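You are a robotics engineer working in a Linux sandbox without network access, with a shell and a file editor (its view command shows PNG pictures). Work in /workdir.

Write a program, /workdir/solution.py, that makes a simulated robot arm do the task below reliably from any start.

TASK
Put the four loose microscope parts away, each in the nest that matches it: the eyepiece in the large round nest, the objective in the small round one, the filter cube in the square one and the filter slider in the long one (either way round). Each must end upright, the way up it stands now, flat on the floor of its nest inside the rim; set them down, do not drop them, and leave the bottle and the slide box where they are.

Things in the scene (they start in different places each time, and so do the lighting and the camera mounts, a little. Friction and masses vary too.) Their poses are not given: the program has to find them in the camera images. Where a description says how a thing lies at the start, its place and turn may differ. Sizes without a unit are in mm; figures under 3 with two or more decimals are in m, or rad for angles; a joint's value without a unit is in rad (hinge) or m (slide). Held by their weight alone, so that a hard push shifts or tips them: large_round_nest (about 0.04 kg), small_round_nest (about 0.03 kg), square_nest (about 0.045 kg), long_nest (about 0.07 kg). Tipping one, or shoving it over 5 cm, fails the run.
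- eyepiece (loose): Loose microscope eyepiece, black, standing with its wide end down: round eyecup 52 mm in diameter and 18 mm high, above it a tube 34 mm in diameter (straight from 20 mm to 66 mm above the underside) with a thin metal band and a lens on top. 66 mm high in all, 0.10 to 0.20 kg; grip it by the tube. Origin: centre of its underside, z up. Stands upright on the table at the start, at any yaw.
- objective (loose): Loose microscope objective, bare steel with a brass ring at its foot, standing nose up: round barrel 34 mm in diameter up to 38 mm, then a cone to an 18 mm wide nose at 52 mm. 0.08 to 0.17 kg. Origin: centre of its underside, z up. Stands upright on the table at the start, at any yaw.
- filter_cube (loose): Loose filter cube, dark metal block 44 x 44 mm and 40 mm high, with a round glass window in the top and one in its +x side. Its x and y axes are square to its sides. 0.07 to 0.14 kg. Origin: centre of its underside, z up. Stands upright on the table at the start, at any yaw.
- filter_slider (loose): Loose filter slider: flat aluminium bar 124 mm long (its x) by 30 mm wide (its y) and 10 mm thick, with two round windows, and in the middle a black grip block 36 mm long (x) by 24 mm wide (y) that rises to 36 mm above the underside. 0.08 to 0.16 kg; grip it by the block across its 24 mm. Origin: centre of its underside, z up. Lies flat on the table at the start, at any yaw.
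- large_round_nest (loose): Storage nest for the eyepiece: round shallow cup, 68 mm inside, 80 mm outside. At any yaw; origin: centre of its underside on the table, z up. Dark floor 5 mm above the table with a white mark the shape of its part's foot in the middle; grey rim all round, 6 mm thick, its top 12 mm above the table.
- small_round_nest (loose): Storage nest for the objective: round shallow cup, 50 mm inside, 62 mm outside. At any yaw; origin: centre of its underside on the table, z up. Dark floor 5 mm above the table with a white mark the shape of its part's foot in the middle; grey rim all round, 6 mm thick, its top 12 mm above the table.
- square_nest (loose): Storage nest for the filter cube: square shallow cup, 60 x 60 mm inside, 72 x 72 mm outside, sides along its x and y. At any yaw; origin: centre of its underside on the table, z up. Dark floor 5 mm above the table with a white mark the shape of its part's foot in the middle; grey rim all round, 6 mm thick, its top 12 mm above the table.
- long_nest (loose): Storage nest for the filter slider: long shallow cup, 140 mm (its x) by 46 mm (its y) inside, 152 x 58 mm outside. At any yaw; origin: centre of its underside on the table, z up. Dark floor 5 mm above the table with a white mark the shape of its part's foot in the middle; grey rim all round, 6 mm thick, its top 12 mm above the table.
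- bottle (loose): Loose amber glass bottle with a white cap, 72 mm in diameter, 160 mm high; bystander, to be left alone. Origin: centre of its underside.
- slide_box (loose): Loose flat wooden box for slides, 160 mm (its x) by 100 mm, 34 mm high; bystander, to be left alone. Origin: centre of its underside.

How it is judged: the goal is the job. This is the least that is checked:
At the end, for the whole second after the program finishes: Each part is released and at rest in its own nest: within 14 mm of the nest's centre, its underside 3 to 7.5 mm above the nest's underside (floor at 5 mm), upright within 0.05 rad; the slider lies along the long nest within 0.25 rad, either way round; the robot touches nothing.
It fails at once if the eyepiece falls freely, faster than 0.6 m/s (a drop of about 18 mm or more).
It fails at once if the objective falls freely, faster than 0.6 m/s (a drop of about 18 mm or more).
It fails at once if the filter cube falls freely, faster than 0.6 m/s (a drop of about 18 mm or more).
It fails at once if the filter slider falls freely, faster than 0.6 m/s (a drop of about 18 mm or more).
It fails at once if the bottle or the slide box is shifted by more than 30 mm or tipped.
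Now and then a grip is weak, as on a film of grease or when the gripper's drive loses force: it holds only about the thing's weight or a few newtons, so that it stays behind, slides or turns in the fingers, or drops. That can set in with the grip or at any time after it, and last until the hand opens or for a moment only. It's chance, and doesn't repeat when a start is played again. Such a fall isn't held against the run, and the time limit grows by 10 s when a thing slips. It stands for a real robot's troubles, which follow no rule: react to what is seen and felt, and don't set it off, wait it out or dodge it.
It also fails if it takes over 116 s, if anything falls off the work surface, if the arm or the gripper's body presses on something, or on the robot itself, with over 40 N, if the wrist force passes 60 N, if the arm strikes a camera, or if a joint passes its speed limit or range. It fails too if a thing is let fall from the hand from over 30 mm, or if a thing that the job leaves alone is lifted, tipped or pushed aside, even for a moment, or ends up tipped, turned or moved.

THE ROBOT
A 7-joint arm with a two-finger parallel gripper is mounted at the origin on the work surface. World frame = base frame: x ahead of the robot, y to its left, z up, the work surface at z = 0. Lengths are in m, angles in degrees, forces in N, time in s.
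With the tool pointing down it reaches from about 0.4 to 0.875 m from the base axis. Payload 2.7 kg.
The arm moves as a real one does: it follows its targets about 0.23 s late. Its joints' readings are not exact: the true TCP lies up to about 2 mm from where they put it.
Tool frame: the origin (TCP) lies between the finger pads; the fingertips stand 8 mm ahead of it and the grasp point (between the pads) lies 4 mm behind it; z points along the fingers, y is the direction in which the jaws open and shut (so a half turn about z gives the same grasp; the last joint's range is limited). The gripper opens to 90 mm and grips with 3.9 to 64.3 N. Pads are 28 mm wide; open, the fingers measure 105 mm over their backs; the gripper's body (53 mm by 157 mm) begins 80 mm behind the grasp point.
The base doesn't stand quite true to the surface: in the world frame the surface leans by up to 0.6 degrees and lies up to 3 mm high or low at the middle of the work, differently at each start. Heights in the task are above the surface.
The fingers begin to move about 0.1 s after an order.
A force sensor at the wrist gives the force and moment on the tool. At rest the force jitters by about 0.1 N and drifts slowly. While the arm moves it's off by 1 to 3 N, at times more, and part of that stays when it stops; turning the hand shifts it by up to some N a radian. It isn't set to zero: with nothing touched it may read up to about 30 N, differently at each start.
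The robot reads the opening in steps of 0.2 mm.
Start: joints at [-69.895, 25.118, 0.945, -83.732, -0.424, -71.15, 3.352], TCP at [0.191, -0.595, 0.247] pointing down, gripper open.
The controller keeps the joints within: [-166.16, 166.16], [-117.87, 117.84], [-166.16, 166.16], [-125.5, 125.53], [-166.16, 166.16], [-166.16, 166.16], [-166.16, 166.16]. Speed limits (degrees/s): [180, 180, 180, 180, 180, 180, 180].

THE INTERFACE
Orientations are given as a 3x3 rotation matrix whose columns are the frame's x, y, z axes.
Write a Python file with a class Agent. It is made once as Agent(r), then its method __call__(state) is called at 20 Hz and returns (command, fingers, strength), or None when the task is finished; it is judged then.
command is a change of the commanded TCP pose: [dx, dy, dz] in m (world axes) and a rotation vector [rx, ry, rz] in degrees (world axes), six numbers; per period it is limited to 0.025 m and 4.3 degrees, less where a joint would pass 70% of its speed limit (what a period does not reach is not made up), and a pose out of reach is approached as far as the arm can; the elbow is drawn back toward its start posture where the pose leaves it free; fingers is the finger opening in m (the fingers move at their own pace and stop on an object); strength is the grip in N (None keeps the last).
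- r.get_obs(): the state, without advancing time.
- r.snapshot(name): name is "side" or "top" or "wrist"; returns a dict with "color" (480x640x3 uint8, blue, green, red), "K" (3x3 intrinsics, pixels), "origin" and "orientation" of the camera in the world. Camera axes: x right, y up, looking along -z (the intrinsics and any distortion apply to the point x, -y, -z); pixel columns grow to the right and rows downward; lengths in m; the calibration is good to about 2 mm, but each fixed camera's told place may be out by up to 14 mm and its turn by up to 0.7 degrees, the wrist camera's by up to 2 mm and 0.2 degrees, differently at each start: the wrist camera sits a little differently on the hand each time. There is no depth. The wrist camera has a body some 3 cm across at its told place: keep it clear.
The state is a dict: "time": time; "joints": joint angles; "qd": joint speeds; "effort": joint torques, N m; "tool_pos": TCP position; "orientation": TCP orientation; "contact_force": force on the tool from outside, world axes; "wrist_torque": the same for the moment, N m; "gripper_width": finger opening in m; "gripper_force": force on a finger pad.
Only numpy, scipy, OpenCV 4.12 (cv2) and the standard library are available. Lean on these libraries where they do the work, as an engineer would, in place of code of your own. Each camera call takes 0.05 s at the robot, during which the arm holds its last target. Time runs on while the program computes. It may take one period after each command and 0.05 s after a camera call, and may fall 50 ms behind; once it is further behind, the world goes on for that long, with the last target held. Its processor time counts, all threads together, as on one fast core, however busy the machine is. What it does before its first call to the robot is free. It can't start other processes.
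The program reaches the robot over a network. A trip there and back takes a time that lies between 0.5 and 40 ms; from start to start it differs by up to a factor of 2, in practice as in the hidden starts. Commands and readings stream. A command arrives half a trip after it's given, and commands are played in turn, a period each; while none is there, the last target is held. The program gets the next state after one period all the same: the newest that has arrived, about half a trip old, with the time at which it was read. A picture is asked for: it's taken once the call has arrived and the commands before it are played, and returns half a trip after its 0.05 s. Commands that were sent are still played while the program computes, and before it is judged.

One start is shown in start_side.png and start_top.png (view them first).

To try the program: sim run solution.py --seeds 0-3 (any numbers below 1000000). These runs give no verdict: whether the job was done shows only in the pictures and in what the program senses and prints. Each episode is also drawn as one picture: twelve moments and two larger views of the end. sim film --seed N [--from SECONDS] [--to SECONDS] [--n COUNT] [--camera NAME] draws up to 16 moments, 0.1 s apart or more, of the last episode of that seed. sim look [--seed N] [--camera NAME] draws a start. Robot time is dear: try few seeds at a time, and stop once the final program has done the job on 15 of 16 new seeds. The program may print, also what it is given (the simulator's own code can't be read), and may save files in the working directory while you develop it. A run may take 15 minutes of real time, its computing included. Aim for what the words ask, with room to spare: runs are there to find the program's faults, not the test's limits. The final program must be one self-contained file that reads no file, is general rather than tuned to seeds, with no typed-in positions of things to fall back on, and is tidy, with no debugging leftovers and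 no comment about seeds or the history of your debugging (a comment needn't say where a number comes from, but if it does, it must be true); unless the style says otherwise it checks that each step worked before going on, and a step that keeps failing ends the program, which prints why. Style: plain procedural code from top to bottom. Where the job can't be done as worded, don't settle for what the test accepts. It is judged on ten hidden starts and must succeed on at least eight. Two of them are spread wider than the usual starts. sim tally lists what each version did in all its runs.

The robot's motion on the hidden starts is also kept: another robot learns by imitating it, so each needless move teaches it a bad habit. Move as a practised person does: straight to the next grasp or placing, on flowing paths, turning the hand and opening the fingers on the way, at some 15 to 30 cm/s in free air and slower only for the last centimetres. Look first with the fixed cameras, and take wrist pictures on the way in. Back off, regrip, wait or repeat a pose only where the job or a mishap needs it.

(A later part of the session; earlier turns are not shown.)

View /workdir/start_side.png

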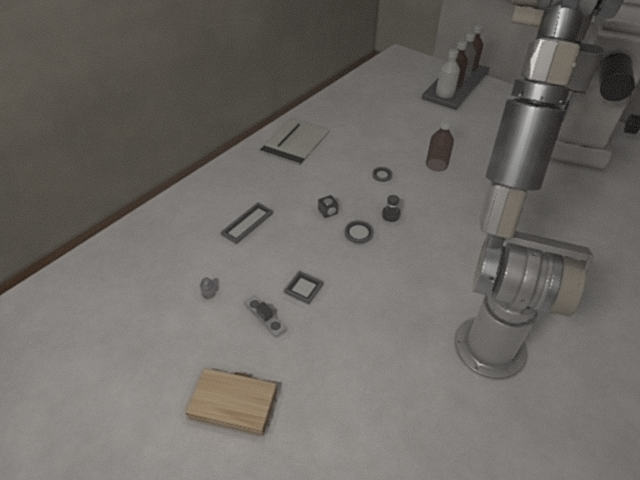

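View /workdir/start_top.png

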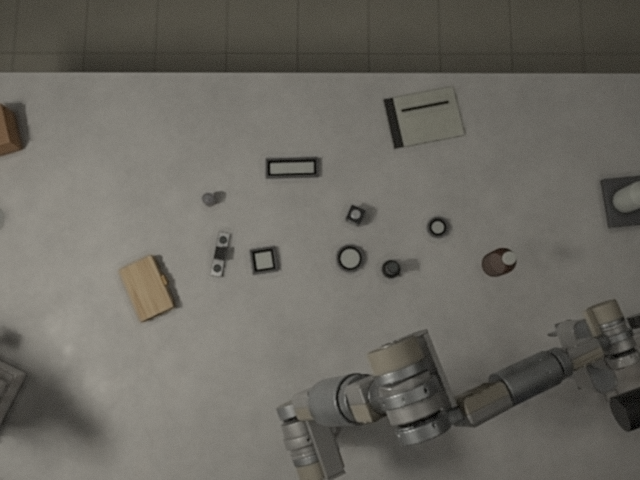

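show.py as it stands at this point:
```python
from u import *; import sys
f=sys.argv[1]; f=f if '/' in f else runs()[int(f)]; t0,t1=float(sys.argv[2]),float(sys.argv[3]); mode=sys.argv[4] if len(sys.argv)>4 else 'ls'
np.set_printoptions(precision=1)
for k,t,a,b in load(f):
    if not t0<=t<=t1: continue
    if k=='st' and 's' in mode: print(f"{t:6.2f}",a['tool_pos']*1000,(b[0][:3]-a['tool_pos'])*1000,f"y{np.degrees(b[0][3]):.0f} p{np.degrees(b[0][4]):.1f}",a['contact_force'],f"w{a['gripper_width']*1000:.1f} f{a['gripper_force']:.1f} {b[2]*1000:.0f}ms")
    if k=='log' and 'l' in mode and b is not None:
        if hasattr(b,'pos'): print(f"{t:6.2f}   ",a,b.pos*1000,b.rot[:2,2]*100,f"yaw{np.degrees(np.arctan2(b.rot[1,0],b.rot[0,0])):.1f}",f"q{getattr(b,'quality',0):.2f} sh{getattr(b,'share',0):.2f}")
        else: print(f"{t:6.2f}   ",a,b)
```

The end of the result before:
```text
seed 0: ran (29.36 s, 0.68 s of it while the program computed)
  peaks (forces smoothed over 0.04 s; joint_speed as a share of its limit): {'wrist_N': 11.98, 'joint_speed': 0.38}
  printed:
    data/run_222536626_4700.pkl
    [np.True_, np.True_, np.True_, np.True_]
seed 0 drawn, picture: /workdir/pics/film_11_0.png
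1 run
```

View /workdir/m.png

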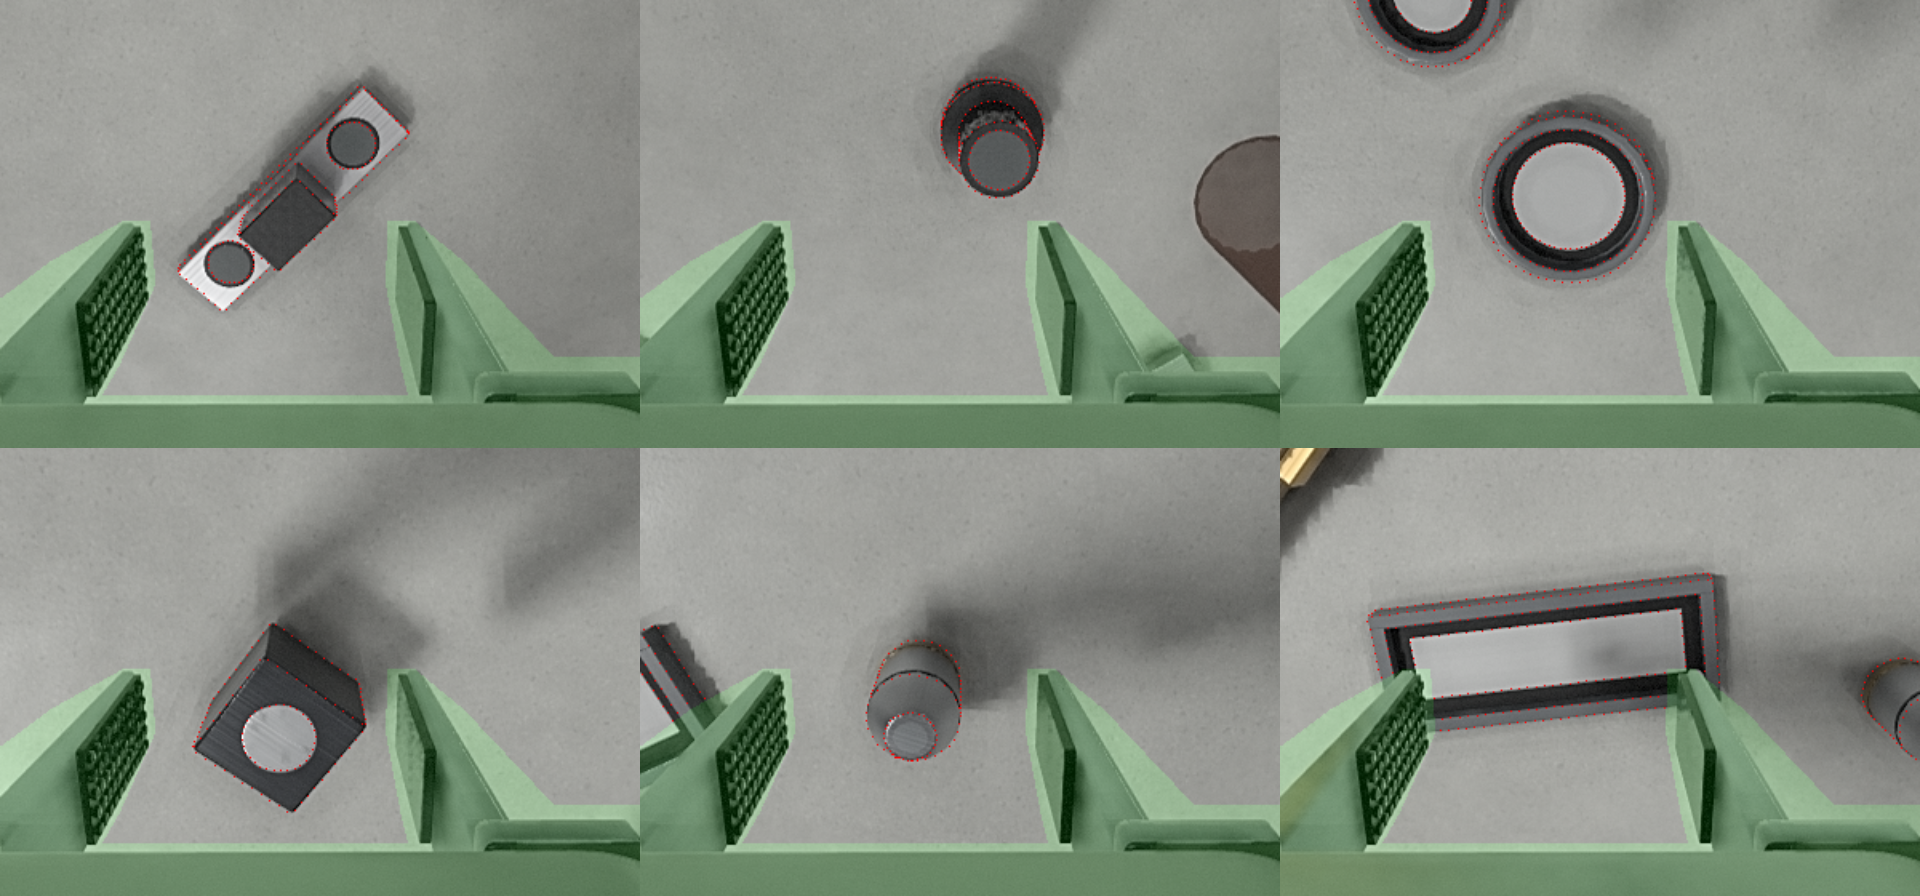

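View /workdir/pics/film_11_0.png

```bash
cd /workdir; python3 show.py -1 0 40 l; python3 show.py -1 2 9.5 s
```

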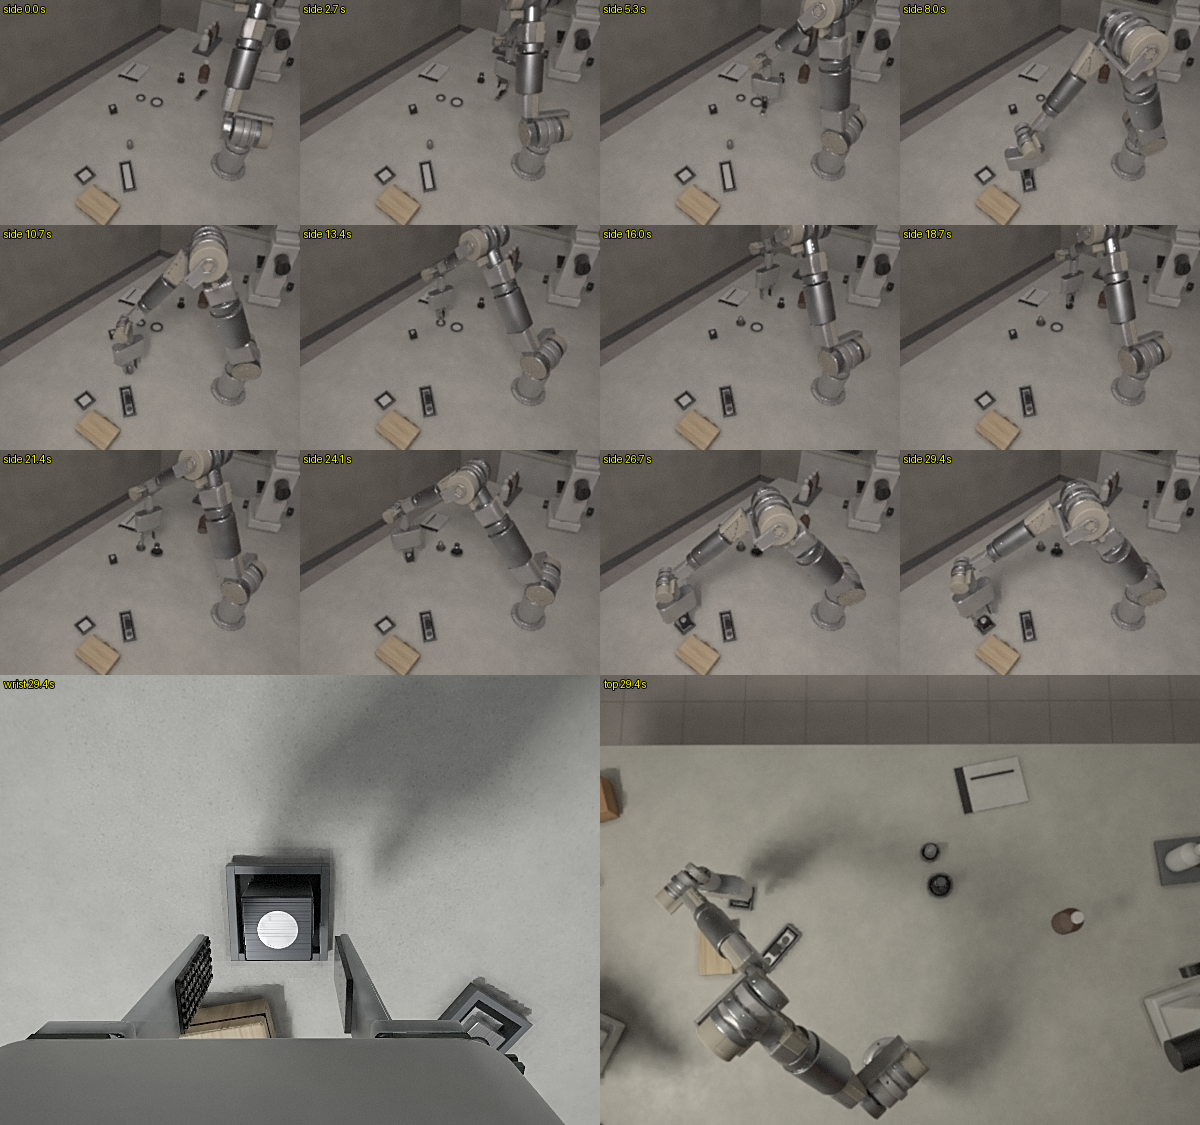

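```text
  0.00    found {'slide box': array([0.4, 0.5]), 'large round nest': array([ 0.5, -0.2]), 'square nest': array([0.5, 0.5]), 'small round nest': array([ 0.6, -0.1]), 'long nest': array([0.4, 0.3]), 'eyepiece': array([ 0.5, -0.4]), 'filter cube': array([0.7, 0.1]), 'bottle': array([ 0.4, -0.5]), 'filter slider': array([ 0.4, -0.4]), 'objective': array([0.5, 0.2])}
  1.19    filter slider [ 350.  -381.3    0.9] [-0.1  0. ] yaw87.7 q0.91 sh0.43
  1.49    filter slider [ 349.6 -381.4    1.4] [-0.1 -0. ] yaw88.2 q0.82 sh0.41
  1.79    filter slider [ 350.  -381.2    1. ] [-0.1 -0.1] yaw88.3 q0.76 sh0.31
  1.79    eyepiece [ 534.  -430.5    2.1] [ 0.1 -0. ] yaw-0.1 q0.83 sh0.51
  2.10    filter slider [ 350.9 -380.5   -0.1] [-0.2 -0.1] yaw88.1 q0.82 sh0.83
  2.10    eyepiece [ 534.9 -429.6    0.6] [ 0.1 -0. ] yaw-0.3 q0.87 sh0.56
  2.45    filter slider [ 351.1 -380.2   -1.1] [-0.4 -0.2] yaw88.3 q0.89 sh1.00
  2.76    filter slider [ 351.  -380.2   -1.3] [-0.6 -0.4] yaw88.3 q0.90 sh1.00
  3.41    gripped [-0.3  0.  25.6] [0.5 0.5] yaw180.0 q0.00 sh0.00
  3.66    held [-0.8  1.1 25.7] [2.9 0.6] yaw179.7 q0.91 sh0.62
  4.01    held [-1.1  1.2 25.6] [3.9 0.6] yaw179.6 q0.89 sh0.63
  4.32    held [-1.3  1.3 24.9] [5.5 0.6] yaw179.5 q0.92 sh0.63
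  4.67    held [-1.3  1.4 24.6] [6.1 0.6] yaw179.5 q0.89 sh0.62
  4.67    large round nest [ 536.4 -148.3   -1.9] [-0.1 -0. ] yaw0.1 q0.92 sh0.50
  4.97    held [-1.4  1.4 24.7] [6.4 0.7] yaw179.4 q0.89 sh0.63
  4.97    large round nest [ 534.4 -150.2    0.7] [-0. -0.] yaw-0.2 q0.96 sh1.00
  5.28    held [-1.4  1.4 24.8] [6.7 0.7] yaw179.4 q0.89 sh0.63
  5.28    large round nest [ 534.1 -150.7    1. ] [-0.   0.1] yaw0.0 q0.83 sh1.00
  5.62    held [-1.3  1.3 24.3] [5.9 0.7] yaw179.4 q0.90 sh0.63
  5.93    held [-1.   1.3 23.8] [5.2 0.7] yaw179.4 q0.85 sh0.62
  6.28    held [-0.8  1.2 23.4] [4.9 0.8] yaw179.4 q0.78 sh0.62
  6.28    objective [440.8 204.9   3.2] [-0.1  0.1] yaw0.1 q0.76 sh0.58
  6.58    held [-1.   1.2 23.7] [5.4 0.8] yaw179.3 q0.82 sh0.61
  6.58    objective [441.2 205.5   2. ] [-0.1  0.1] yaw0.1 q0.72 sh0.69
  6.89    held [-0.8  1.1 23.4] [5.1 0.8] yaw179.3 q0.78 sh0.62
  7.24    held [-0.9  1.1 23.7] [5.4 0.9] yaw179.3 q0.85 sh0.62
  7.24    long nest [336.7 343.1   4.4] [ 0. -0.] yaw140.3 q0.85 sh0.42
  7.55    held [-1.   1.  23.9] [5.5 0.9] yaw179.2 q0.89 sh0.63
  7.55    long nest [336.8 343.    4.7] [0. 0.] yaw140.2 q0.79 sh0.44
  7.75    feel [ 0.3  0.3  0.  -0.7 -0.1]
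  8.35    touch [-0.2 -0.7 -0.9 -0.7  0.6]
  8.80    filter slider [335.6 342.4   8.4] [-2.  -1.5] yaw139.5 q0.91 sh0.93
  8.80    long nest [336.9 343.2   5. ] [ 0.1 -0. ] yaw140.1 q0.88 sh0.49
  9.15    filter slider [335.7 342.4   8.5] [-2.1 -1.4] yaw139.5 q0.90 sh1.00
  9.15    long nest [337.2 343.1   4.8] [ 0.1 -0.1] yaw140.0 q0.84 sh0.77
  9.46    objective [441.2 204.6   2.9] [-0.   0.1] yaw0.2 q0.78 sh1.00
  9.46    filter slider [335.5 342.3   8.6] [-2.1 -1.3] yaw139.5 q0.77 sh0.94
  9.46    long nest [337.1 343.    4.8] [ 0.1 -0.1] yaw140.0 q0.81 sh0.69
  9.76    objective [441.1 204.7   3. ] [-0.   0.1] yaw0.2 q0.82 sh1.00
  9.76    filter slider [335.2 342.    8.6] [-2.  -1.3] yaw139.5 q0.80 sh0.40
 10.07    objective [440.9 204.3   2.8] [0.  0.1] yaw0.1 q0.75 sh1.00
 10.42    objective [440.8 203.9   2.6] [0.  0.2] yaw0.1 q0.79 sh1.00
 11.07    gripped [ 0.2 -0.  23.3] [ 0.1 -0.2] yaw-17.2 q0.00 sh0.00
 11.32    held [-0.3  0.9 23.1] [ 1.4 -0.1] yaw-17.2 q0.80 sh0.69
 11.62    held [-1.   0.8 22.7] [3.2 0. ] yaw-17.2 q0.85 sh0.70
 11.93    held [-1.2  0.7 22.9] [3.5 0.1] yaw-17.2 q0.90 sh0.71
 12.23    held [-1.3  0.7 22.9] [3.6 0.1] yaw-17.2 q0.87 sh0.69
 12.53    held [-1.4  0.7 23.1] [3.7 0.2] yaw-17.2 q0.85 sh0.68
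 12.53    small round nest [ 636.8 -124.4    1. ] [-0. -0.] yaw0.6 q0.87 sh0.94
 12.53    filter cube [691.2  69.7  -1. ] [-0.2 -0.1] yaw58.5 q0.95 sh0.95
 12.88    held [-1.4  0.6 23. ] [3.8 0.2] yaw-17.2 q0.82 sh0.69
 12.88    small round nest [ 636.6 -124.3    1.1] [0. 0.] yaw0.5 q0.97 sh1.00
 12.88    filter cube [690.6  70.8  -0.2] [-0.2 -0.1] yaw58.6 q0.97 sh0.93
 13.19    held [-1.2  0.6 22.9] [3.4 0.2] yaw-17.2 q0.79 sh0.69
 13.19    small round nest [ 636.4 -124.1    1.1] [0. 0.] yaw0.5 q0.88 sh0.87
 13.54    held [-1.2  0.6 22.6] [3.1 0.2] yaw-17.2 q0.69 sh0.69
 13.54    small round nest [ 636.5 -124.1    1. ] [0. 0.] yaw0.5 q0.82 sh0.61
 13.70    feel [ 0.6 -0.1  0.  -0.3 -0. ]
 14.30    touch [-0.3 -0.3  0.3 -0.  -4. ]
 14.80    objective [ 637.  -124.7    6.2] [-0.6 -1. ] yaw0.1 q0.80 sh1.00
 14.80    small round nest [ 636.5 -124.2    0.7] [0. 0.] yaw0.3 q0.78 sh0.57
 15.15    objective [ 637.  -124.6    6.2] [-0.6 -0.9] yaw0.1 q0.77 sh1.00
 15.15    small round nest [ 636.6 -124.1    0.6] [0.  0.1] yaw0.3 q0.84 sh0.72
 15.50    objective [ 636.7 -124.6    6.1] [-0.6 -0.9] yaw0.1 q0.88 sh0.97
 15.50    small round nest [ 636.6 -124.     0.6] [0.  0.1] yaw0.3 q0.75 sh0.64
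 15.81    eyepiece [ 533.3 -431.5    3. ] [0.5 0. ] yaw-0.4 q0.78 sh1.00
 15.81    objective [ 636.6 -124.7    6. ] [-0.5 -0.9] yaw0.2 q0.83 sh1.00
 15.81    small round nest [ 636.4 -123.8    0.7] [0.1 0.1] yaw0.4 q0.84 sh0.67
 16.11    eyepiece [ 532.9 -432.4    2.8] [0.6 0.1] yaw-0.4 q0.89 sh1.00
 16.11    objective [ 636.6 -125.     5.9] [-0.5 -0.9] yaw0.2 q0.72 sh0.46
 16.11    small round nest [ 636.5 -123.4    0.8] [0.1 0.1] yaw0.4 q0.84 sh0.62
 16.42    eyepiece [ 532.7 -432.8    2.5] [ 0.6 -0. ] yaw-0.7 q0.87 sh0.93
 16.72    eyepiece [ 532.6 -432.9    2.2] [ 0.7 -0.2] yaw-0.7 q0.83 sh1.00
 17.02    eyepiece [ 532.4 -433.     1.8] [ 0.7 -0.3] yaw-0.6 q0.80 sh1.00
 17.57    gripped [-0.4 -0.  39.7] [0.8 0.1] yaw-17.0 q0.00 sh0.00
 17.77    held [-0.9  0.7 39.7] [2.2 0.4] yaw-16.9 q0.83 sh0.67
 18.07    held [-1.1  0.6 39.5] [2.6 0.6] yaw-16.8 q0.88 sh0.67
 18.38    held [-1.1  0.6 39.5] [2.7 0.7] yaw-16.8 q0.89 sh0.66
 18.68    held [-1.1  0.5 39.5] [2.7 0.8] yaw-16.8 q0.90 sh0.66
 18.68    large round nest [ 532.9 -151.4    1.2] [0.1 0.1] yaw0.1 q0.85 sh0.77
 18.98    held [-1.1  0.5 39.5] [2.7 0.8] yaw-16.7 q0.89 sh0.66
 18.98    large round nest [ 532.6 -152.3    1.2] [0.2 0.1] yaw0.1 q0.89 sh0.58
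 19.29    held [-1.   0.5 39.5] [2.6 0.8] yaw-16.7 q0.85 sh0.66
 19.29    large round nest [ 532.5 -152.6    1.2] [0.2 0.1] yaw-0.0 q0.89 sh0.40
 19.59    held [-1.   0.5 39.6] [2.5 0.8] yaw-16.7 q0.88 sh0.66
 19.59    large round nest [ 532.6 -153.     1.2] [0.2 0.1] yaw0.1 q0.83 sh0.58
 19.80    feel [ 0.5 -0.2  0.  -0.3 -0. ]
 20.20    touch [ 0.2 -0.1  2.7 -1.6 -2.1]
 20.65    eyepiece [ 533.3 -153.7    8.3] [ 0.1 -0.1] yaw-0.6 q0.60 sh1.00
 20.65    large round nest [ 532.6 -153.1    1.2] [0.2 0.1] yaw-0.1 q0.88 sh0.46
 20.95    eyepiece [ 533.3 -153.7    8.2] [ 0.1 -0. ] yaw-0.6 q0.73 sh1.00
 20.95    large round nest [ 532.5 -153.1    1.3] [0.2 0.1] yaw-0.1 q0.79 sh0.55
 21.25    eyepiece [ 533.1 -153.7    8.1] [0.1 0. ] yaw-0.6 q0.81 sh0.91
 21.25    large round nest [ 532.4 -153.     1.3] [0.2 0.1] yaw-0.0 q0.89 sh0.60
 21.56    filter cube [690.6  71.4  -0.2] [-0.1 -0.1] yaw58.7 q0.96 sh0.91
 21.56    eyepiece [ 533.1 -153.4    7.9] [0.1 0.1] yaw-0.6 q0.85 sh1.00
 21.56    large round nest [ 532.5 -153.     1.2] [0.2 0.1] yaw-0.0 q0.93 sh0.49
 21.86    filter cube [690.2  71.1  -0.4] [-0.1 -0.1] yaw58.7 q0.88 sh1.00
 21.86    eyepiece [ 533.  -153.4    7.6] [0.1 0.2] yaw-0.6 q0.83 sh1.00
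 21.86    large round nest [ 532.5 -153.     1. ] [0.2 0.1] yaw-0.0 q0.94 sh0.67
 22.16    filter cube [689.5  70.4  -0.3] [-0.1 -0.1] yaw58.6 q0.94 sh0.95
 22.16    eyepiece [ 532.6 -153.3    7.7] [0.1 0.2] yaw-0.6 q0.83 sh0.43
 22.16    large round nest [ 532.7 -153.     0.8] [0.2 0.1] yaw-0.0 q0.95 sh0.58
 22.47    filter cube [689.2  70.1  -0.3] [-0.1 -0.1] yaw58.6 q0.99 sh1.00
 23.27    gripped [ 1.   0.  23.4] [0.  0.1] yaw-89.9 q0.00 sh0.00
 23.47    held [ 0.8  0.6 23.9] [-1.2  0.1] yaw-89.9 q0.99 sh0.79
 23.77    held [ 0.8  0.6 24.2] [-1.5  0.1] yaw-89.9 q0.99 sh0.79
 24.07    held [ 0.8  0.6 24.1] [-1.5  0.1] yaw-89.8 q0.99 sh0.79
 24.38    held [ 0.8  0.6 24. ] [-1.4  0. ] yaw-89.8 q0.98 sh0.79
 24.68    held [ 0.8  0.6 24. ] [-1.4  0. ] yaw-89.8 q0.99 sh0.79
 24.98    held [ 0.8  0.6 24. ] [-1.4  0. ] yaw-89.8 q0.96 sh0.79
 25.29    held [ 0.8  0.6 24.2] [-1.4  0. ] yaw-89.8 q0.93 sh0.79
 25.29    square nest [496.8 455.9   4.1] [0. 0.] yaw82.7 q0.90 sh0.36
 25.59    held [ 0.8  0.6 24.3] [-1.4  0. ] yaw-89.7 q0.86 sh0.79
 25.59    square nest [497.3 455.1   4.9] [-0. -0.] yaw82.9 q0.90 sh0.39
 25.89    held [ 0.8  0.6 24. ] [-0.9  0. ] yaw-89.7 q0.89 sh0.79
 25.89    square nest [497.5 455.    5.4] [-0. -0.] yaw83.0 q0.97 sh0.53
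 26.05    feel [ 0.5  0.5  0.  -0.1  0. ]
 26.85    touch [ 0.1 -1.4 -3.7 -1.   1.7]
 27.30    filter cube [497.9 453.7   6.7] [-1.7 -0.1] yaw82.7 q0.85 sh1.00
 27.30    square nest [497.5 454.9   5.3] [-0.1 -0.1] yaw83.0 q0.93 sh0.55
 27.60    filter cube [498.3 453.6   6.7] [-2.  -0.1] yaw82.7 q0.77 sh1.00
 27.60    square nest [497.6 454.9   5.4] [-0.  -0.1] yaw83.0 q0.92 sh0.61
 28.06    seated ('eyepiece', array([-0. , -0.3,  6.9]), np.float64(0.002218085924095181), 6)
 28.06    seated ('objective', array([ 0.1, -1.5,  5.1]), np.float64(0.01058381144034181), 5)
 28.06    seated ('filter cube', array([ 0.6, -1.3,  1.3]), np.float64(0.020428583798014786), 2)
 28.06    seated ('filter slider', array([-1.9, -1. ,  3.9]), np.float64(0.024238094735126496), 4)
  2.00 [ 295.5 -455.6  160.3] [ 32.8  46.8 -47.4] y-89 p0.0 [  4.3   6.8 -12.1] w48.0 f0.0 0ms
  2.05 [ 301.8 -448.6  154.8] [ 31.4  46.1 -48.9] y-89 p0.0 [  6.2   7.4 -11.5] w48.0 f0.0 1ms
  2.10 [ 308.7 -440.5  147.8] [ 29.2  43.8 -49.2] y-90 p0.0 [  4.2   7.5 -10.9] w48.0 f0.0 24ms
  2.20 [ 321.4 -423.8  132.3] [ 23.7  36.3 -48.1] y-91 p0.0 [  3.5   7.1 -12.9] w48.0 f0.0 0ms
  2.25 [ 326.3 -417.   125.6] [ 21.1  32.3 -49.1] y-91 p0.0 [  5.6   7.7 -11.7] w48.0 f0.0 0ms
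  2.30 [ 331.  -411.5  119.4] [ 18.   28.7 -50.5] y-92 p0.0 [  4.5   8.7 -11.1] w48.0 f0.0 1ms
  2.35 [ 335.9 -406.1  112.2] [ 13.9  24.3 -50.5] y-92 p0.0 [  4.9   7.6 -13. ] w48.0 f0.0 0ms
  2.40 [ 340.4 -400.6  104.2] [  9.8  19.4 -49.1] y-92 p0.0 [  5.    7.2 -13.7] w48.0 f0.0 0ms
  2.45 [ 344.2 -395.7   96. ] [  6.4  14.8 -47.1] y-92 p0.0 [  4.9   8.8 -13.3] w48.0 f0.0 16ms
  2.56 [ 349.4 -388.2   79.2] [  1.3   7.7 -40.5] y-92 p0.0 [  4.8   7.6 -12.6] w48.0 f0.0 0ms
  2.61 [ 350.7 -386.3   73. ] [  0.1   5.8 -38.5] y-92 p0.0 [  4.7   7.3 -13.3] w48.0 f0.0 0ms
  2.66 [ 351.4 -385.1   66.9] [ -0.6   4.7 -36. ] y-92 p0.0 [  5.2   7.5 -12.5] w48.0 f0.0 0ms
  2.71 [ 351.8 -384.4   60.2] [ -0.9   4.  -32.2] y-92 p0.0 [  4.7   8.2 -13.6] w48.0 f0.0 0ms
  2.76 [ 351.7 -383.6   53.3] [ -0.8   3.2 -27.6] y-92 p0.0 [  6.    8.8 -14.1] w48.0 f0.0 12ms
  2.86 [ 351.  -382.1   41.2] [ -0.2   1.7 -18. ] y-92 p0.0 [  4.9   6.7 -13. ] w48.0 f0.0 0ms
  2.91 [ 350.8 -381.6   36.8] [  0.1   1.2 -13.9] y-92 p0.0 [  5.2   7.  -13.3] w48.0 f0.0 1ms
  2.96 [ 350.8 -381.4   33.5] [  0.1   1.1 -10.5] y-92 p0.0 [  4.6   7.4 -12.4] w48.0 f0.0 0ms
  3.01 [ 350.8 -381.3   30.7] [ 0.   1.2 -7.8] y-92 p0.0 [  3.9   6.3 -12.8] w48.0 f0.0 1ms
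  3.06 [ 350.8 -381.1   28.4] [ 0.   1.1 -5.5] y-92 p0.0 [  5.    7.4 -12.3] w48.0 f0.0 0ms
  3.11 [ 350.8 -381.    26.9] [ 0.   1.  -3.9] y-92 p0.0 [  5.4   7.9 -13. ] w48.0 f0.0 0ms
  3.16 [ 350.8 -380.9   25.8] [ 0.   1.  -2.9] y-92 p0.0 [  4.6   7.2 -13.2] w45.3 f0.0 0ms
  3.21 [ 350.9 -380.8   25.2] [-0.   1.  -2.2] y-92 p0.0 [  4.7   7.  -12.9] w40.5 f0.0 0ms
  3.26 [ 350.9 -380.7   24.7] [-0.1  1.  -1.8] y-92 p0.0 [  5.    7.3 -12.7] w35.0 f0.0 0ms
  3.31 [ 351.  -380.6   24.5] [-0.2  0.9 -1.6] y-92 p0.0 [  5.    7.1 -12.8] w29.2 f0.0 1ms
  3.36 [ 351.  -380.6   24.4] [-0.2  0.8 -1.4] y-92 p0.0 [  4.7   7.8 -10.2] w23.9 f30.1 0ms
  3.41 [ 351.  -380.6   24.4] [-0.2  0.8 -0. ] y-92 p-0.0 [  4.8   6.9 -11.1] w23.9 f30.0 7ms
  3.46 [ 351.  -380.5   24.4] [-0.2  0.8  3.1] y-92 p-0.0 [ 4.6  7.5 -9.6] w23.9 f30.0 0ms
  3.51 [ 351.  -380.5   24.4] [-0.2  0.8  7.9] y-92 p-0.0 [  4.7   7.1 -11.2] w23.9 f30.0 0ms
  3.56 [ 351.  -380.5   24.4] [-0.1  0.8 14.5] y-92 p-0.0 [  4.8   6.8 -11.9] w23.9 f21.4 0ms
  3.61 [ 351.  -380.4   24.4] [ 0.   1.1 22.8] y-92 p-0.0 [  4.7   7.2 -13. ] w23.9 f18.3 1ms
  3.66 [ 350.7 -380.    24.5] [ 0.8  1.7 30.3] y-92 p-0.0 [  5.    6.3 -15.1] w23.9 f17.9 21ms
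  3.76 [ 347.8 -376.9   29.2] [ 5.8  3.4 34.9] y-91 p-0.0 [  5.2   7.2 -13.8] w23.9 f17.9 0ms
  3.81 [ 347.1 -376.3   33.5] [ 8.6  7.2 33.4] y-91 p-0.4 [  5.    7.3 -14.9] w23.9 f17.9 0ms
  3.86 [ 347.6 -376.1   39. ] [11.1 13.4 29.8] y-91 p-0.6 [  4.8   7.2 -14.9] w23.9 f17.9 0ms
  3.91 [ 349.  -375.7   45.6] [13.2 21.1 24.5] y-90 p-0.8 [  5.3   6.9 -14.7] w23.9 f17.9 1ms
  3.96 [ 351.3 -374.3   52.2] [15.2 29.3 18.8] y-89 p-1.0 [  4.2   7.4 -14.2] w23.9 f17.9 0ms
  4.01 [ 354.5 -371.6   58.1] [16.8 37.9 13.8] y-89 p-1.2 [  4.    8.1 -14. ] w23.9 f17.9 16ms
  4.12 [ 363.7 -363.5   68.2] [16.1 51.   5.3] y-87 p-1.4 [  6.1   6.  -13. ] w23.9 f17.9 0ms
  4.17 [ 366.1 -357.7   70.4] [19.6 60.5  4.3] y-86 p-1.6 [  4.9   5.  -13.5] w23.9 f17.9 0ms
  4.22 [ 367.9 -350.5   71.5] [22.2 65.6  4.1] y-85 p-1.7 [  4.4   4.5 -13.1] w23.9 f17.9 0ms
  4.27 [ 370.4 -340.8   72.5] [24.  68.2  3.9] y-84 p-1.8 [  4.9   4.9 -13.3] w23.9 f17.9 0ms
  4.32 [ 373.6 -329.2   73.7] [24.8 69.1  3.4] y-83 p-2.1 [  4.4   7.1 -13.9] w23.9 f17.9 18ms
  4.42 [ 381.5 -306.2   76.2] [23.5 68.1  2.2] y-82 p-2.3 [  3.2   8.7 -13.7] w23.9 f17.9 0ms
  4.47 [ 384.7 -296.4   77.3] [24.7 73.9  1.9] y-81 p-2.5 [  4.2   8.9 -15.4] w23.9 f17.9 0ms
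  4.52 [ 388.2 -286.8   78.2] [24.5 76.8  1.6] y-80 p-2.6 [  4.6   6.6 -15. ] w23.9 f17.9 0ms
  4.57 [ 392.3 -275.2   79. ] [23.5 77.9  1.4] y-79 p-2.7 [  5.4   7.1 -15.1] w23.9 f17.9 0ms
  4.62 [ 396.9 -261.8   79.7] [21.8 77.2  1.3] y-78 p-2.8 [  5.    6.5 -14.1] w23.9 f17.9 0ms
  4.67 [ 401.3 -247.8   80.5] [20.1 76.   1.1] y-77 p-2.9 [  4.8   5.4 -14.9] w23.9 f17.9 20ms
  4.78 [ 409.5 -218.9   82. ] [16.1 69.7  0.6] y-75 p-3.0 [  3.6   7.3 -13.7] w23.9 f17.9 0ms
  4.83 [ 412.3 -208.2   82.6] [15.9 74.9  0.7] y-74 p-3.1 [  4.9   7.9 -15.2] w23.9 f17.9 0ms
  4.88 [ 414.7 -198.2   83.1] [15.3 77.7  0.7] y-73 p-3.2 [  4.2   5.2 -14.2] w23.9 f17.9 0ms
  4.92 [ 417.4 -186.6   83.6] [14.3 79.   0.8] y-72 p-3.2 [  4.7   6.8 -12.8] w23.9 f17.9 0ms
  4.97 [ 420.3 -173.2   84.2] [12.6 78.4  1. ] y-72 p-3.3 [  4.6   6.  -13.9] w23.9 f17.9 23ms
  5.08 [ 425.5 -145.5   85.3] [ 9.1 73.7  1. ] y-70 p-3.4 [  4.4   7.6 -16.4] w23.9 f17.9 0ms
  5.12 [ 427.4 -133.9   85.9] [ 8.  77.9  1.3] y-69 p-3.4 [  1.6   7.7 -15.4] w23.9 f17.9 0ms
  5.17 [ 428.9 -123.    86.4] [ 7.  79.9  1.5] y-68 p-3.5 [  3.5   3.8 -15.7] w23.9 f17.9 1ms
  5.22 [ 430.5 -110.7   87. ] [ 5.6 80.6  1.5] y-67 p-3.5 [  5.7   4.5 -14.2] w23.9 f17.9 0ms
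  5.28 [432.3 -96.8  87.7] [ 3.9 79.6  1.5] y-66 p-3.5 [  4.    5.5 -14.6] w23.9 f17.9 19ms
  5.38 [435.3 -68.6  89.2] [ 0.3 74.4  1.2] y-64 p-3.6 [  3.7   9.1 -14.1] w23.9 f17.9 0ms
  5.42 [436.3 -56.8  89.9] [-1.3 78.4  1.3] y-63 p-3.6 [  3.2   8.8 -14.9] w23.9 f17.9 0ms
  5.47 [437.  -45.7  90.4] [-2.9 80.3  1.4] y-62 p-3.6 [  3.3   6.6 -13.7] w23.9 f17.9 0ms
  5.53 [437.8 -33.3  91.1] [-4.7 80.8  1.4] y-61 p-3.7 [  3.6   6.5 -12.3] w23.9 f17.9 0ms
  5.58 [437.9 -19.2  91.8] [-6.  79.7  1.3] y-60 p-3.7 [  2.5   7.3 -12.5] w23.9 f17.9 0ms
  5.62 [437.8  -4.7  92.5] [-7.3 78.   1.2] y-59 p-3.6 [  2.5   8.  -13.7] w23.9 f17.9 13ms
  5.73 [436.7  25.2  94. ] [-9.4 70.8  0.7] y-58 p-3.5 [  5.1   7.8 -12.4] w23.9 f17.9 0ms
  5.78 [436.   36.3  94.6] [-11.2  75.6   0.8] y-57 p-3.5 [  4.2   6.  -12.8] w23.9 f17.9 1ms
  5.83 [434.8  46.5  95. ] [-12.3  78.1   1. ] y-56 p-3.4 [  4.3   5.4 -14.4] w23.9 f17.9 0ms
  5.88 [433.   58.3  95.2] [-13.   79.1   1.2] y-55 p-3.4 [  3.7   5.1 -12.1] w23.9 f17.9 0ms
  5.93 [430.7  71.6  95.4] [-13.4  78.5   1.3] y-54 p-3.3 [  5.7   7.9 -12. ] w23.9 f17.9 12ms
  6.03 [424.5  98.5  95.3] [-12.5  74.    1.5] y-52 p-3.2 [  3.2   8.4 -13.7] w23.9 f17.9 0ms
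  6.08 [421.8 109.7  95.4] [-13.9  78.3   1.3] y-51 p-3.1 [  3.    9.1 -14.4] w23.9 f17.9 1ms
  6.13 [419.8 120.4  96. ] [-15.5  80.2   0.7] y-50 p-3.1 [  2.1   6.6 -14. ] w23.9 f17.9 0ms
  6.18 [417.7 132.5  96.8] [-17.1  80.5  -0.2] y-49 p-3.0 [  2.5   6.5 -12.4] w23.9 f17.9 1ms
  6.23 [415.4 146.3  97.9] [-18.6  79.2  -1.3] y-48 p-3.0 [  1.4   6.4 -13.7] w23.9 f17.9 0ms
  6.28 [412.8 160.6  99.1] [-22.1  79.7  -2.2] y-47 p-3.0 [  0.7   7.1 -13.1] w23.9 f17.9 21ms
  6.38 [406.5 187.8 100.4] [-24.1  73.9  -4.7] y-46 p-2.9 [  2.5   7.9 -14. ] w23.9 f17.9 0ms
  6.43 [403.4 199.1 100.6] [-28.1  79.9  -7. ] y-45 p-2.9 [  1.6   7.7 -14.9] w23.9 f17.9 0ms
  6.48 [399.9 209.7 100.7] [-29.6  80.9  -9.4] y-44 p-2.9 [  1.5   5.8 -14.3] w23.9 f17.9 0ms
  6.53 [395.8 221.9 100.5] [-30.2  79.5 -11.5] y-43 p-2.9 [  0.8   5.  -13.6] w23.9 f17.9 0ms
  6.58 [391.1 235.9 100. ] [-29.8  75.5 -13.4] y-43 p-2.9 [  1.2   5.6 -14.5] w23.9 f17.9 18ms
  6.69 [379.9 265.9  97.4] [-26.3  63.  -15.1] y-41 p-3.0 [  5.4   8.8 -13.1] w23.9 f17.9 0ms
  6.74 [375.4 276.5  96.1] [-25.5  60.5 -15.9] y-41 p-3.0 [  2.5   7.7 -13.4] w23.9 f17.9 0ms
  6.79 [371.2 285.6  94.6] [-24.7  58.6 -16.8] y-40 p-3.0 [  2.6   6.2 -14.4] w23.9 f17.9 0ms
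  6.84 [366.9 295.2  92.7] [-23.1  54.8 -18.1] y-40 p-3.0 [  3.8   6.3 -12.5] w23.9 f17.9 0ms
  6.89 [362.2 305.1  90.5] [-20.3  48.7 -19.9] y-40 p-3.0 [  2.6   7.1 -12.2] w23.9 f17.9 13ms
  6.99 [353.5 322.8  85.8] [-11.6  31.1 -15.2] y-40 p-3.0 [  2.4   7.8 -13.4] w23.9 f17.9 1ms
  7.04 [350.3 329.9  83.5] [ -9.7  26.6 -17.9] y-39 p-3.0 [  2.    6.9 -13.3] w23.9 f17.9 0ms
  7.09 [348.  336.2  81.1] [ -7.5  20.4 -15.5] y-39 p-3.0 [  1.6   8.4 -13.2] w23.9 f17.9 0ms
  7.14 [346.  341.5  78.5] [ -5.5  15.1 -13. ] y-39 p-3.0 [  1.9   8.3 -12.1] w23.9 f17.9 0ms
  7.19 [344.1 346.3  75.7] [ -3.6  10.4 -10.1] y-39 p-2.9 [  2.1   8.2 -12.9] w23.9 f17.9 0ms
  7.24 [342.  350.3  72.9] [-2.1  2.7 -6.6] y-40 p-3.0 [  2.3   8.3 -15.1] w23.9 f17.9 38ms
  7.35 [339.2 355.7  68.9] [ -0.6  -3.7 -13.2] y-40 p-3.0 [  2.4   7.9 -13.8] w23.9 f17.9 0ms
  7.40 [339.4 356.1  68. ] [ -1.3  -5.9 -16.7] y-40 p-3.0 [  2.    8.1 -13.8] w23.9 f17.9 0ms
  7.45 [340.2 355.8  67.4] [ -2.3  -7.1 -19.9] y-40 p-3.0 [  1.7   7.8 -13.8] w23.9 f17.9 1ms
  7.50 [341.5 356.2  66.1] [ -3.8  -8.5 -21.9] y-40 p-3.1 [  2.    7.5 -13.5] w23.9 f17.9 0ms
  7.55 [342.9 356.6  63.9] [ -5.3  -9.8 -22.3] y-40 p-3.1 [  3.6   8.2 -13.6] w23.9 f17.9 15ms
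  7.65 [341.5 353.5  56.1] [ -4.   -7.4 -18.2] y-40 p-3.1 [  1.4   7.1 -14.6] w23.9 f17.9 0ms
  7.70 [340.3 351.2  52.3] [ -2.9  -5.6 -15.2] y-40 p-3.1 [  2.    7.8 -15.1] w23.9 f17.9 0ms
  7.75 [339.4 349.6  49.1] [ -2.3  -4.7 -12.8] y-40 p-3.1 [  1.4   7.6 -13.8] w23.9 f17.9 0ms
  7.80 [338.9 348.4  46.1] [ -2.   -4.  -10.6] y-40 p-3.1 [  2.5   8.1 -14.1] w23.9 f17.9 0ms
  7.85 [338.5 347.4  43.6] [-1.7 -3.5 -8.8] y-41 p-3.1 [  2.8   7.7 -13.9] w23.9 f17.9 0ms
  7.90 [338.1 346.6  41.5] [-1.4 -2.9 -7.4] y-41 p-3.1 [  2.3   8.2 -13.7] w23.9 f17.9 0ms
  7.95 [337.8 345.8  39.8] [-1.2 -2.3 -6.5] y-41 p-3.1 [  2.1   7.7 -13.9] w23.9 f17.9 0ms
  8.00 [337.5 345.1  38.5] [-1.  -1.8 -6. ] y-41 p-3.1 [  1.9   7.3 -14.2] w23.9 f17.9 0ms
  8.05 [337.4 344.6  37.4] [-0.8 -1.4 -5.6] y-41 p-3.1 [  2.2   7.8 -14.5] w23.9 f17.9 0ms
  8.10 [337.2 344.2  36.5] [-0.6 -0.9 -5.4] y-41 p-3.1 [  2.4   7.6 -13.8] w23.9 f17.9 0ms
  8.15 [337.1 343.8  35.6] [-0.5 -0.5 -5.3] y-41 p-3.1 [  1.9   7.2 -14.1] w23.9 f17.9 0ms
  8.20 [337.  343.6  34.8] [-0.4 -0.2 -5.2] y-41 p-3.1 [  2.    7.7 -13.9] w23.9 f17.9 0ms
  8.25 [337.  343.5  34.1] [-0.4 -0.1 -5.3] y-41 p-3.1 [  2.4   7.4 -11.3] w23.9 f17.9 0ms
  8.30 [337.  343.4  33.4] [-0.4  0.1 -5.3] y-41 p-3.1 [  2.9   7.8 -11.2] w23.9 f17.9 0ms
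  8.35 [337.  343.3  32.6] [-0.3  0.1 -1. ] y-41 p-3.1 [  2.2   7.4 -10.8] w23.9 f17.9 0ms
  8.40 [336.8 343.1  31.8] [-0.2  0.3 -0.1] y-41 p-3.1 [  2.6   7.7 -10.8] w23.9 f17.9 0ms
  8.45 [336.6 342.9  31. ] [0.1 0.6 0.6] y-41 p-3.1 [  2.2   7.9 -11.3] w23.9 f17.9 0ms
  8.50 [336.3 342.4  30.7] [0.4 1.  0.9] y-41 p-3.1 [  2.7   7.9 -11.5] w23.9 f17.9 0ms
  8.55 [336.  342.2  30.7] [0.7 1.3 0.9] y-41 p-3.1 [  2.6   7.7 -12.9] w26.6 f0.0 0ms
  8.60 [335.7 341.9  30.7] [1.  1.6 2.3] y-41 p-3.1 [  2.4   7.4 -13. ] w31.4 f0.0 7ms
  8.65 [335.5 341.6  30.8] [1.3 1.8 5.4] y-41 p-3.1 [  2.3   6.9 -13.3] w36.9 f0.0 0ms
  8.70 [335.3 341.4  30.9] [ 1.5  1.9 10.2] y-41 p-3.1 [  2.3   7.2 -12.9] w42.8 f0.0 0ms
  8.75 [335.2 341.3  31. ] [ 1.8  1.8 16.6] y-41 p-3.1 [  2.8   7.8 -13.1] w46.1 f0.0 0ms
  8.80 [335.1 341.2  31.5] [ 2.3  1.4 24.5] y-40 p-3.1 [  2.6   7.7 -13.2] w47.3 f0.0 23ms
  8.90 [334.9 340.7  34.7] [ 5.2 -1.7 36.9] y-40 p-3.0 [  2.3   6.8 -13.6] w48.0 f0.0 0ms
  8.95 [335.3 340.9  38.1] [ 7.1 -5.  39.1] y-39 p-2.9 [  0.9   6.7 -14. ] w48.0 f0.0 0ms
  9.00 [335.6 340.9  42.8] [10.1 -9.4 39.2] y-39 p-2.8 [  2.4   6.4 -13. ] w48.0 f0.0 0ms
  9.05 [335.8 340.8  49.6] [ 14.5 -15.3  36.7] y-38 p-2.7 [  0.9   6.4 -12.8] w48.0 f0.0 0ms
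  9.10 [336.7 340.7  57.4] [ 19.3 -22.8  32.7] y-36 p-2.5 [  0.9   7.4 -12.8] w50.6 f0.0 0ms
  9.15 [338.6 339.6  64.9] [ 24.2 -30.4  28.6] y-35 p-2.3 [  2.7   7.9 -12.1] w54.9 f0.0 18ms
  9.26 [344.9 332.4  78. ] [ 31.4 -41.1  20.8] y-32 p-1.9 [  2.8   7.2 -12.3] w57.8 f0.0 0ms
  9.31 [348.  328.4  82.3] [ 36.  -47.4  18.7] y-30 p-1.7 [  1.7   6.9 -13.3] w57.9 f0.0 0ms
  9.36 [351.7 323.4  85.8] [ 39.5 -51.8  16.6] y-28 p-1.5 [  1.3   9.4 -12.5] w57.9 f0.0 0ms
  9.41 [357.5 315.8  89.4] [ 40.9 -53.7  14.1] y-27 p-1.3 [  0.7   7.8 -10.3] w57.9 f0.0 0ms
  9.46 [364.6 306.5  92.8] [ 40.8 -53.9  11.3] y-25 p-1.1 [  1.4   6.8 -11.6] w57.9 f0.0 24ms
```

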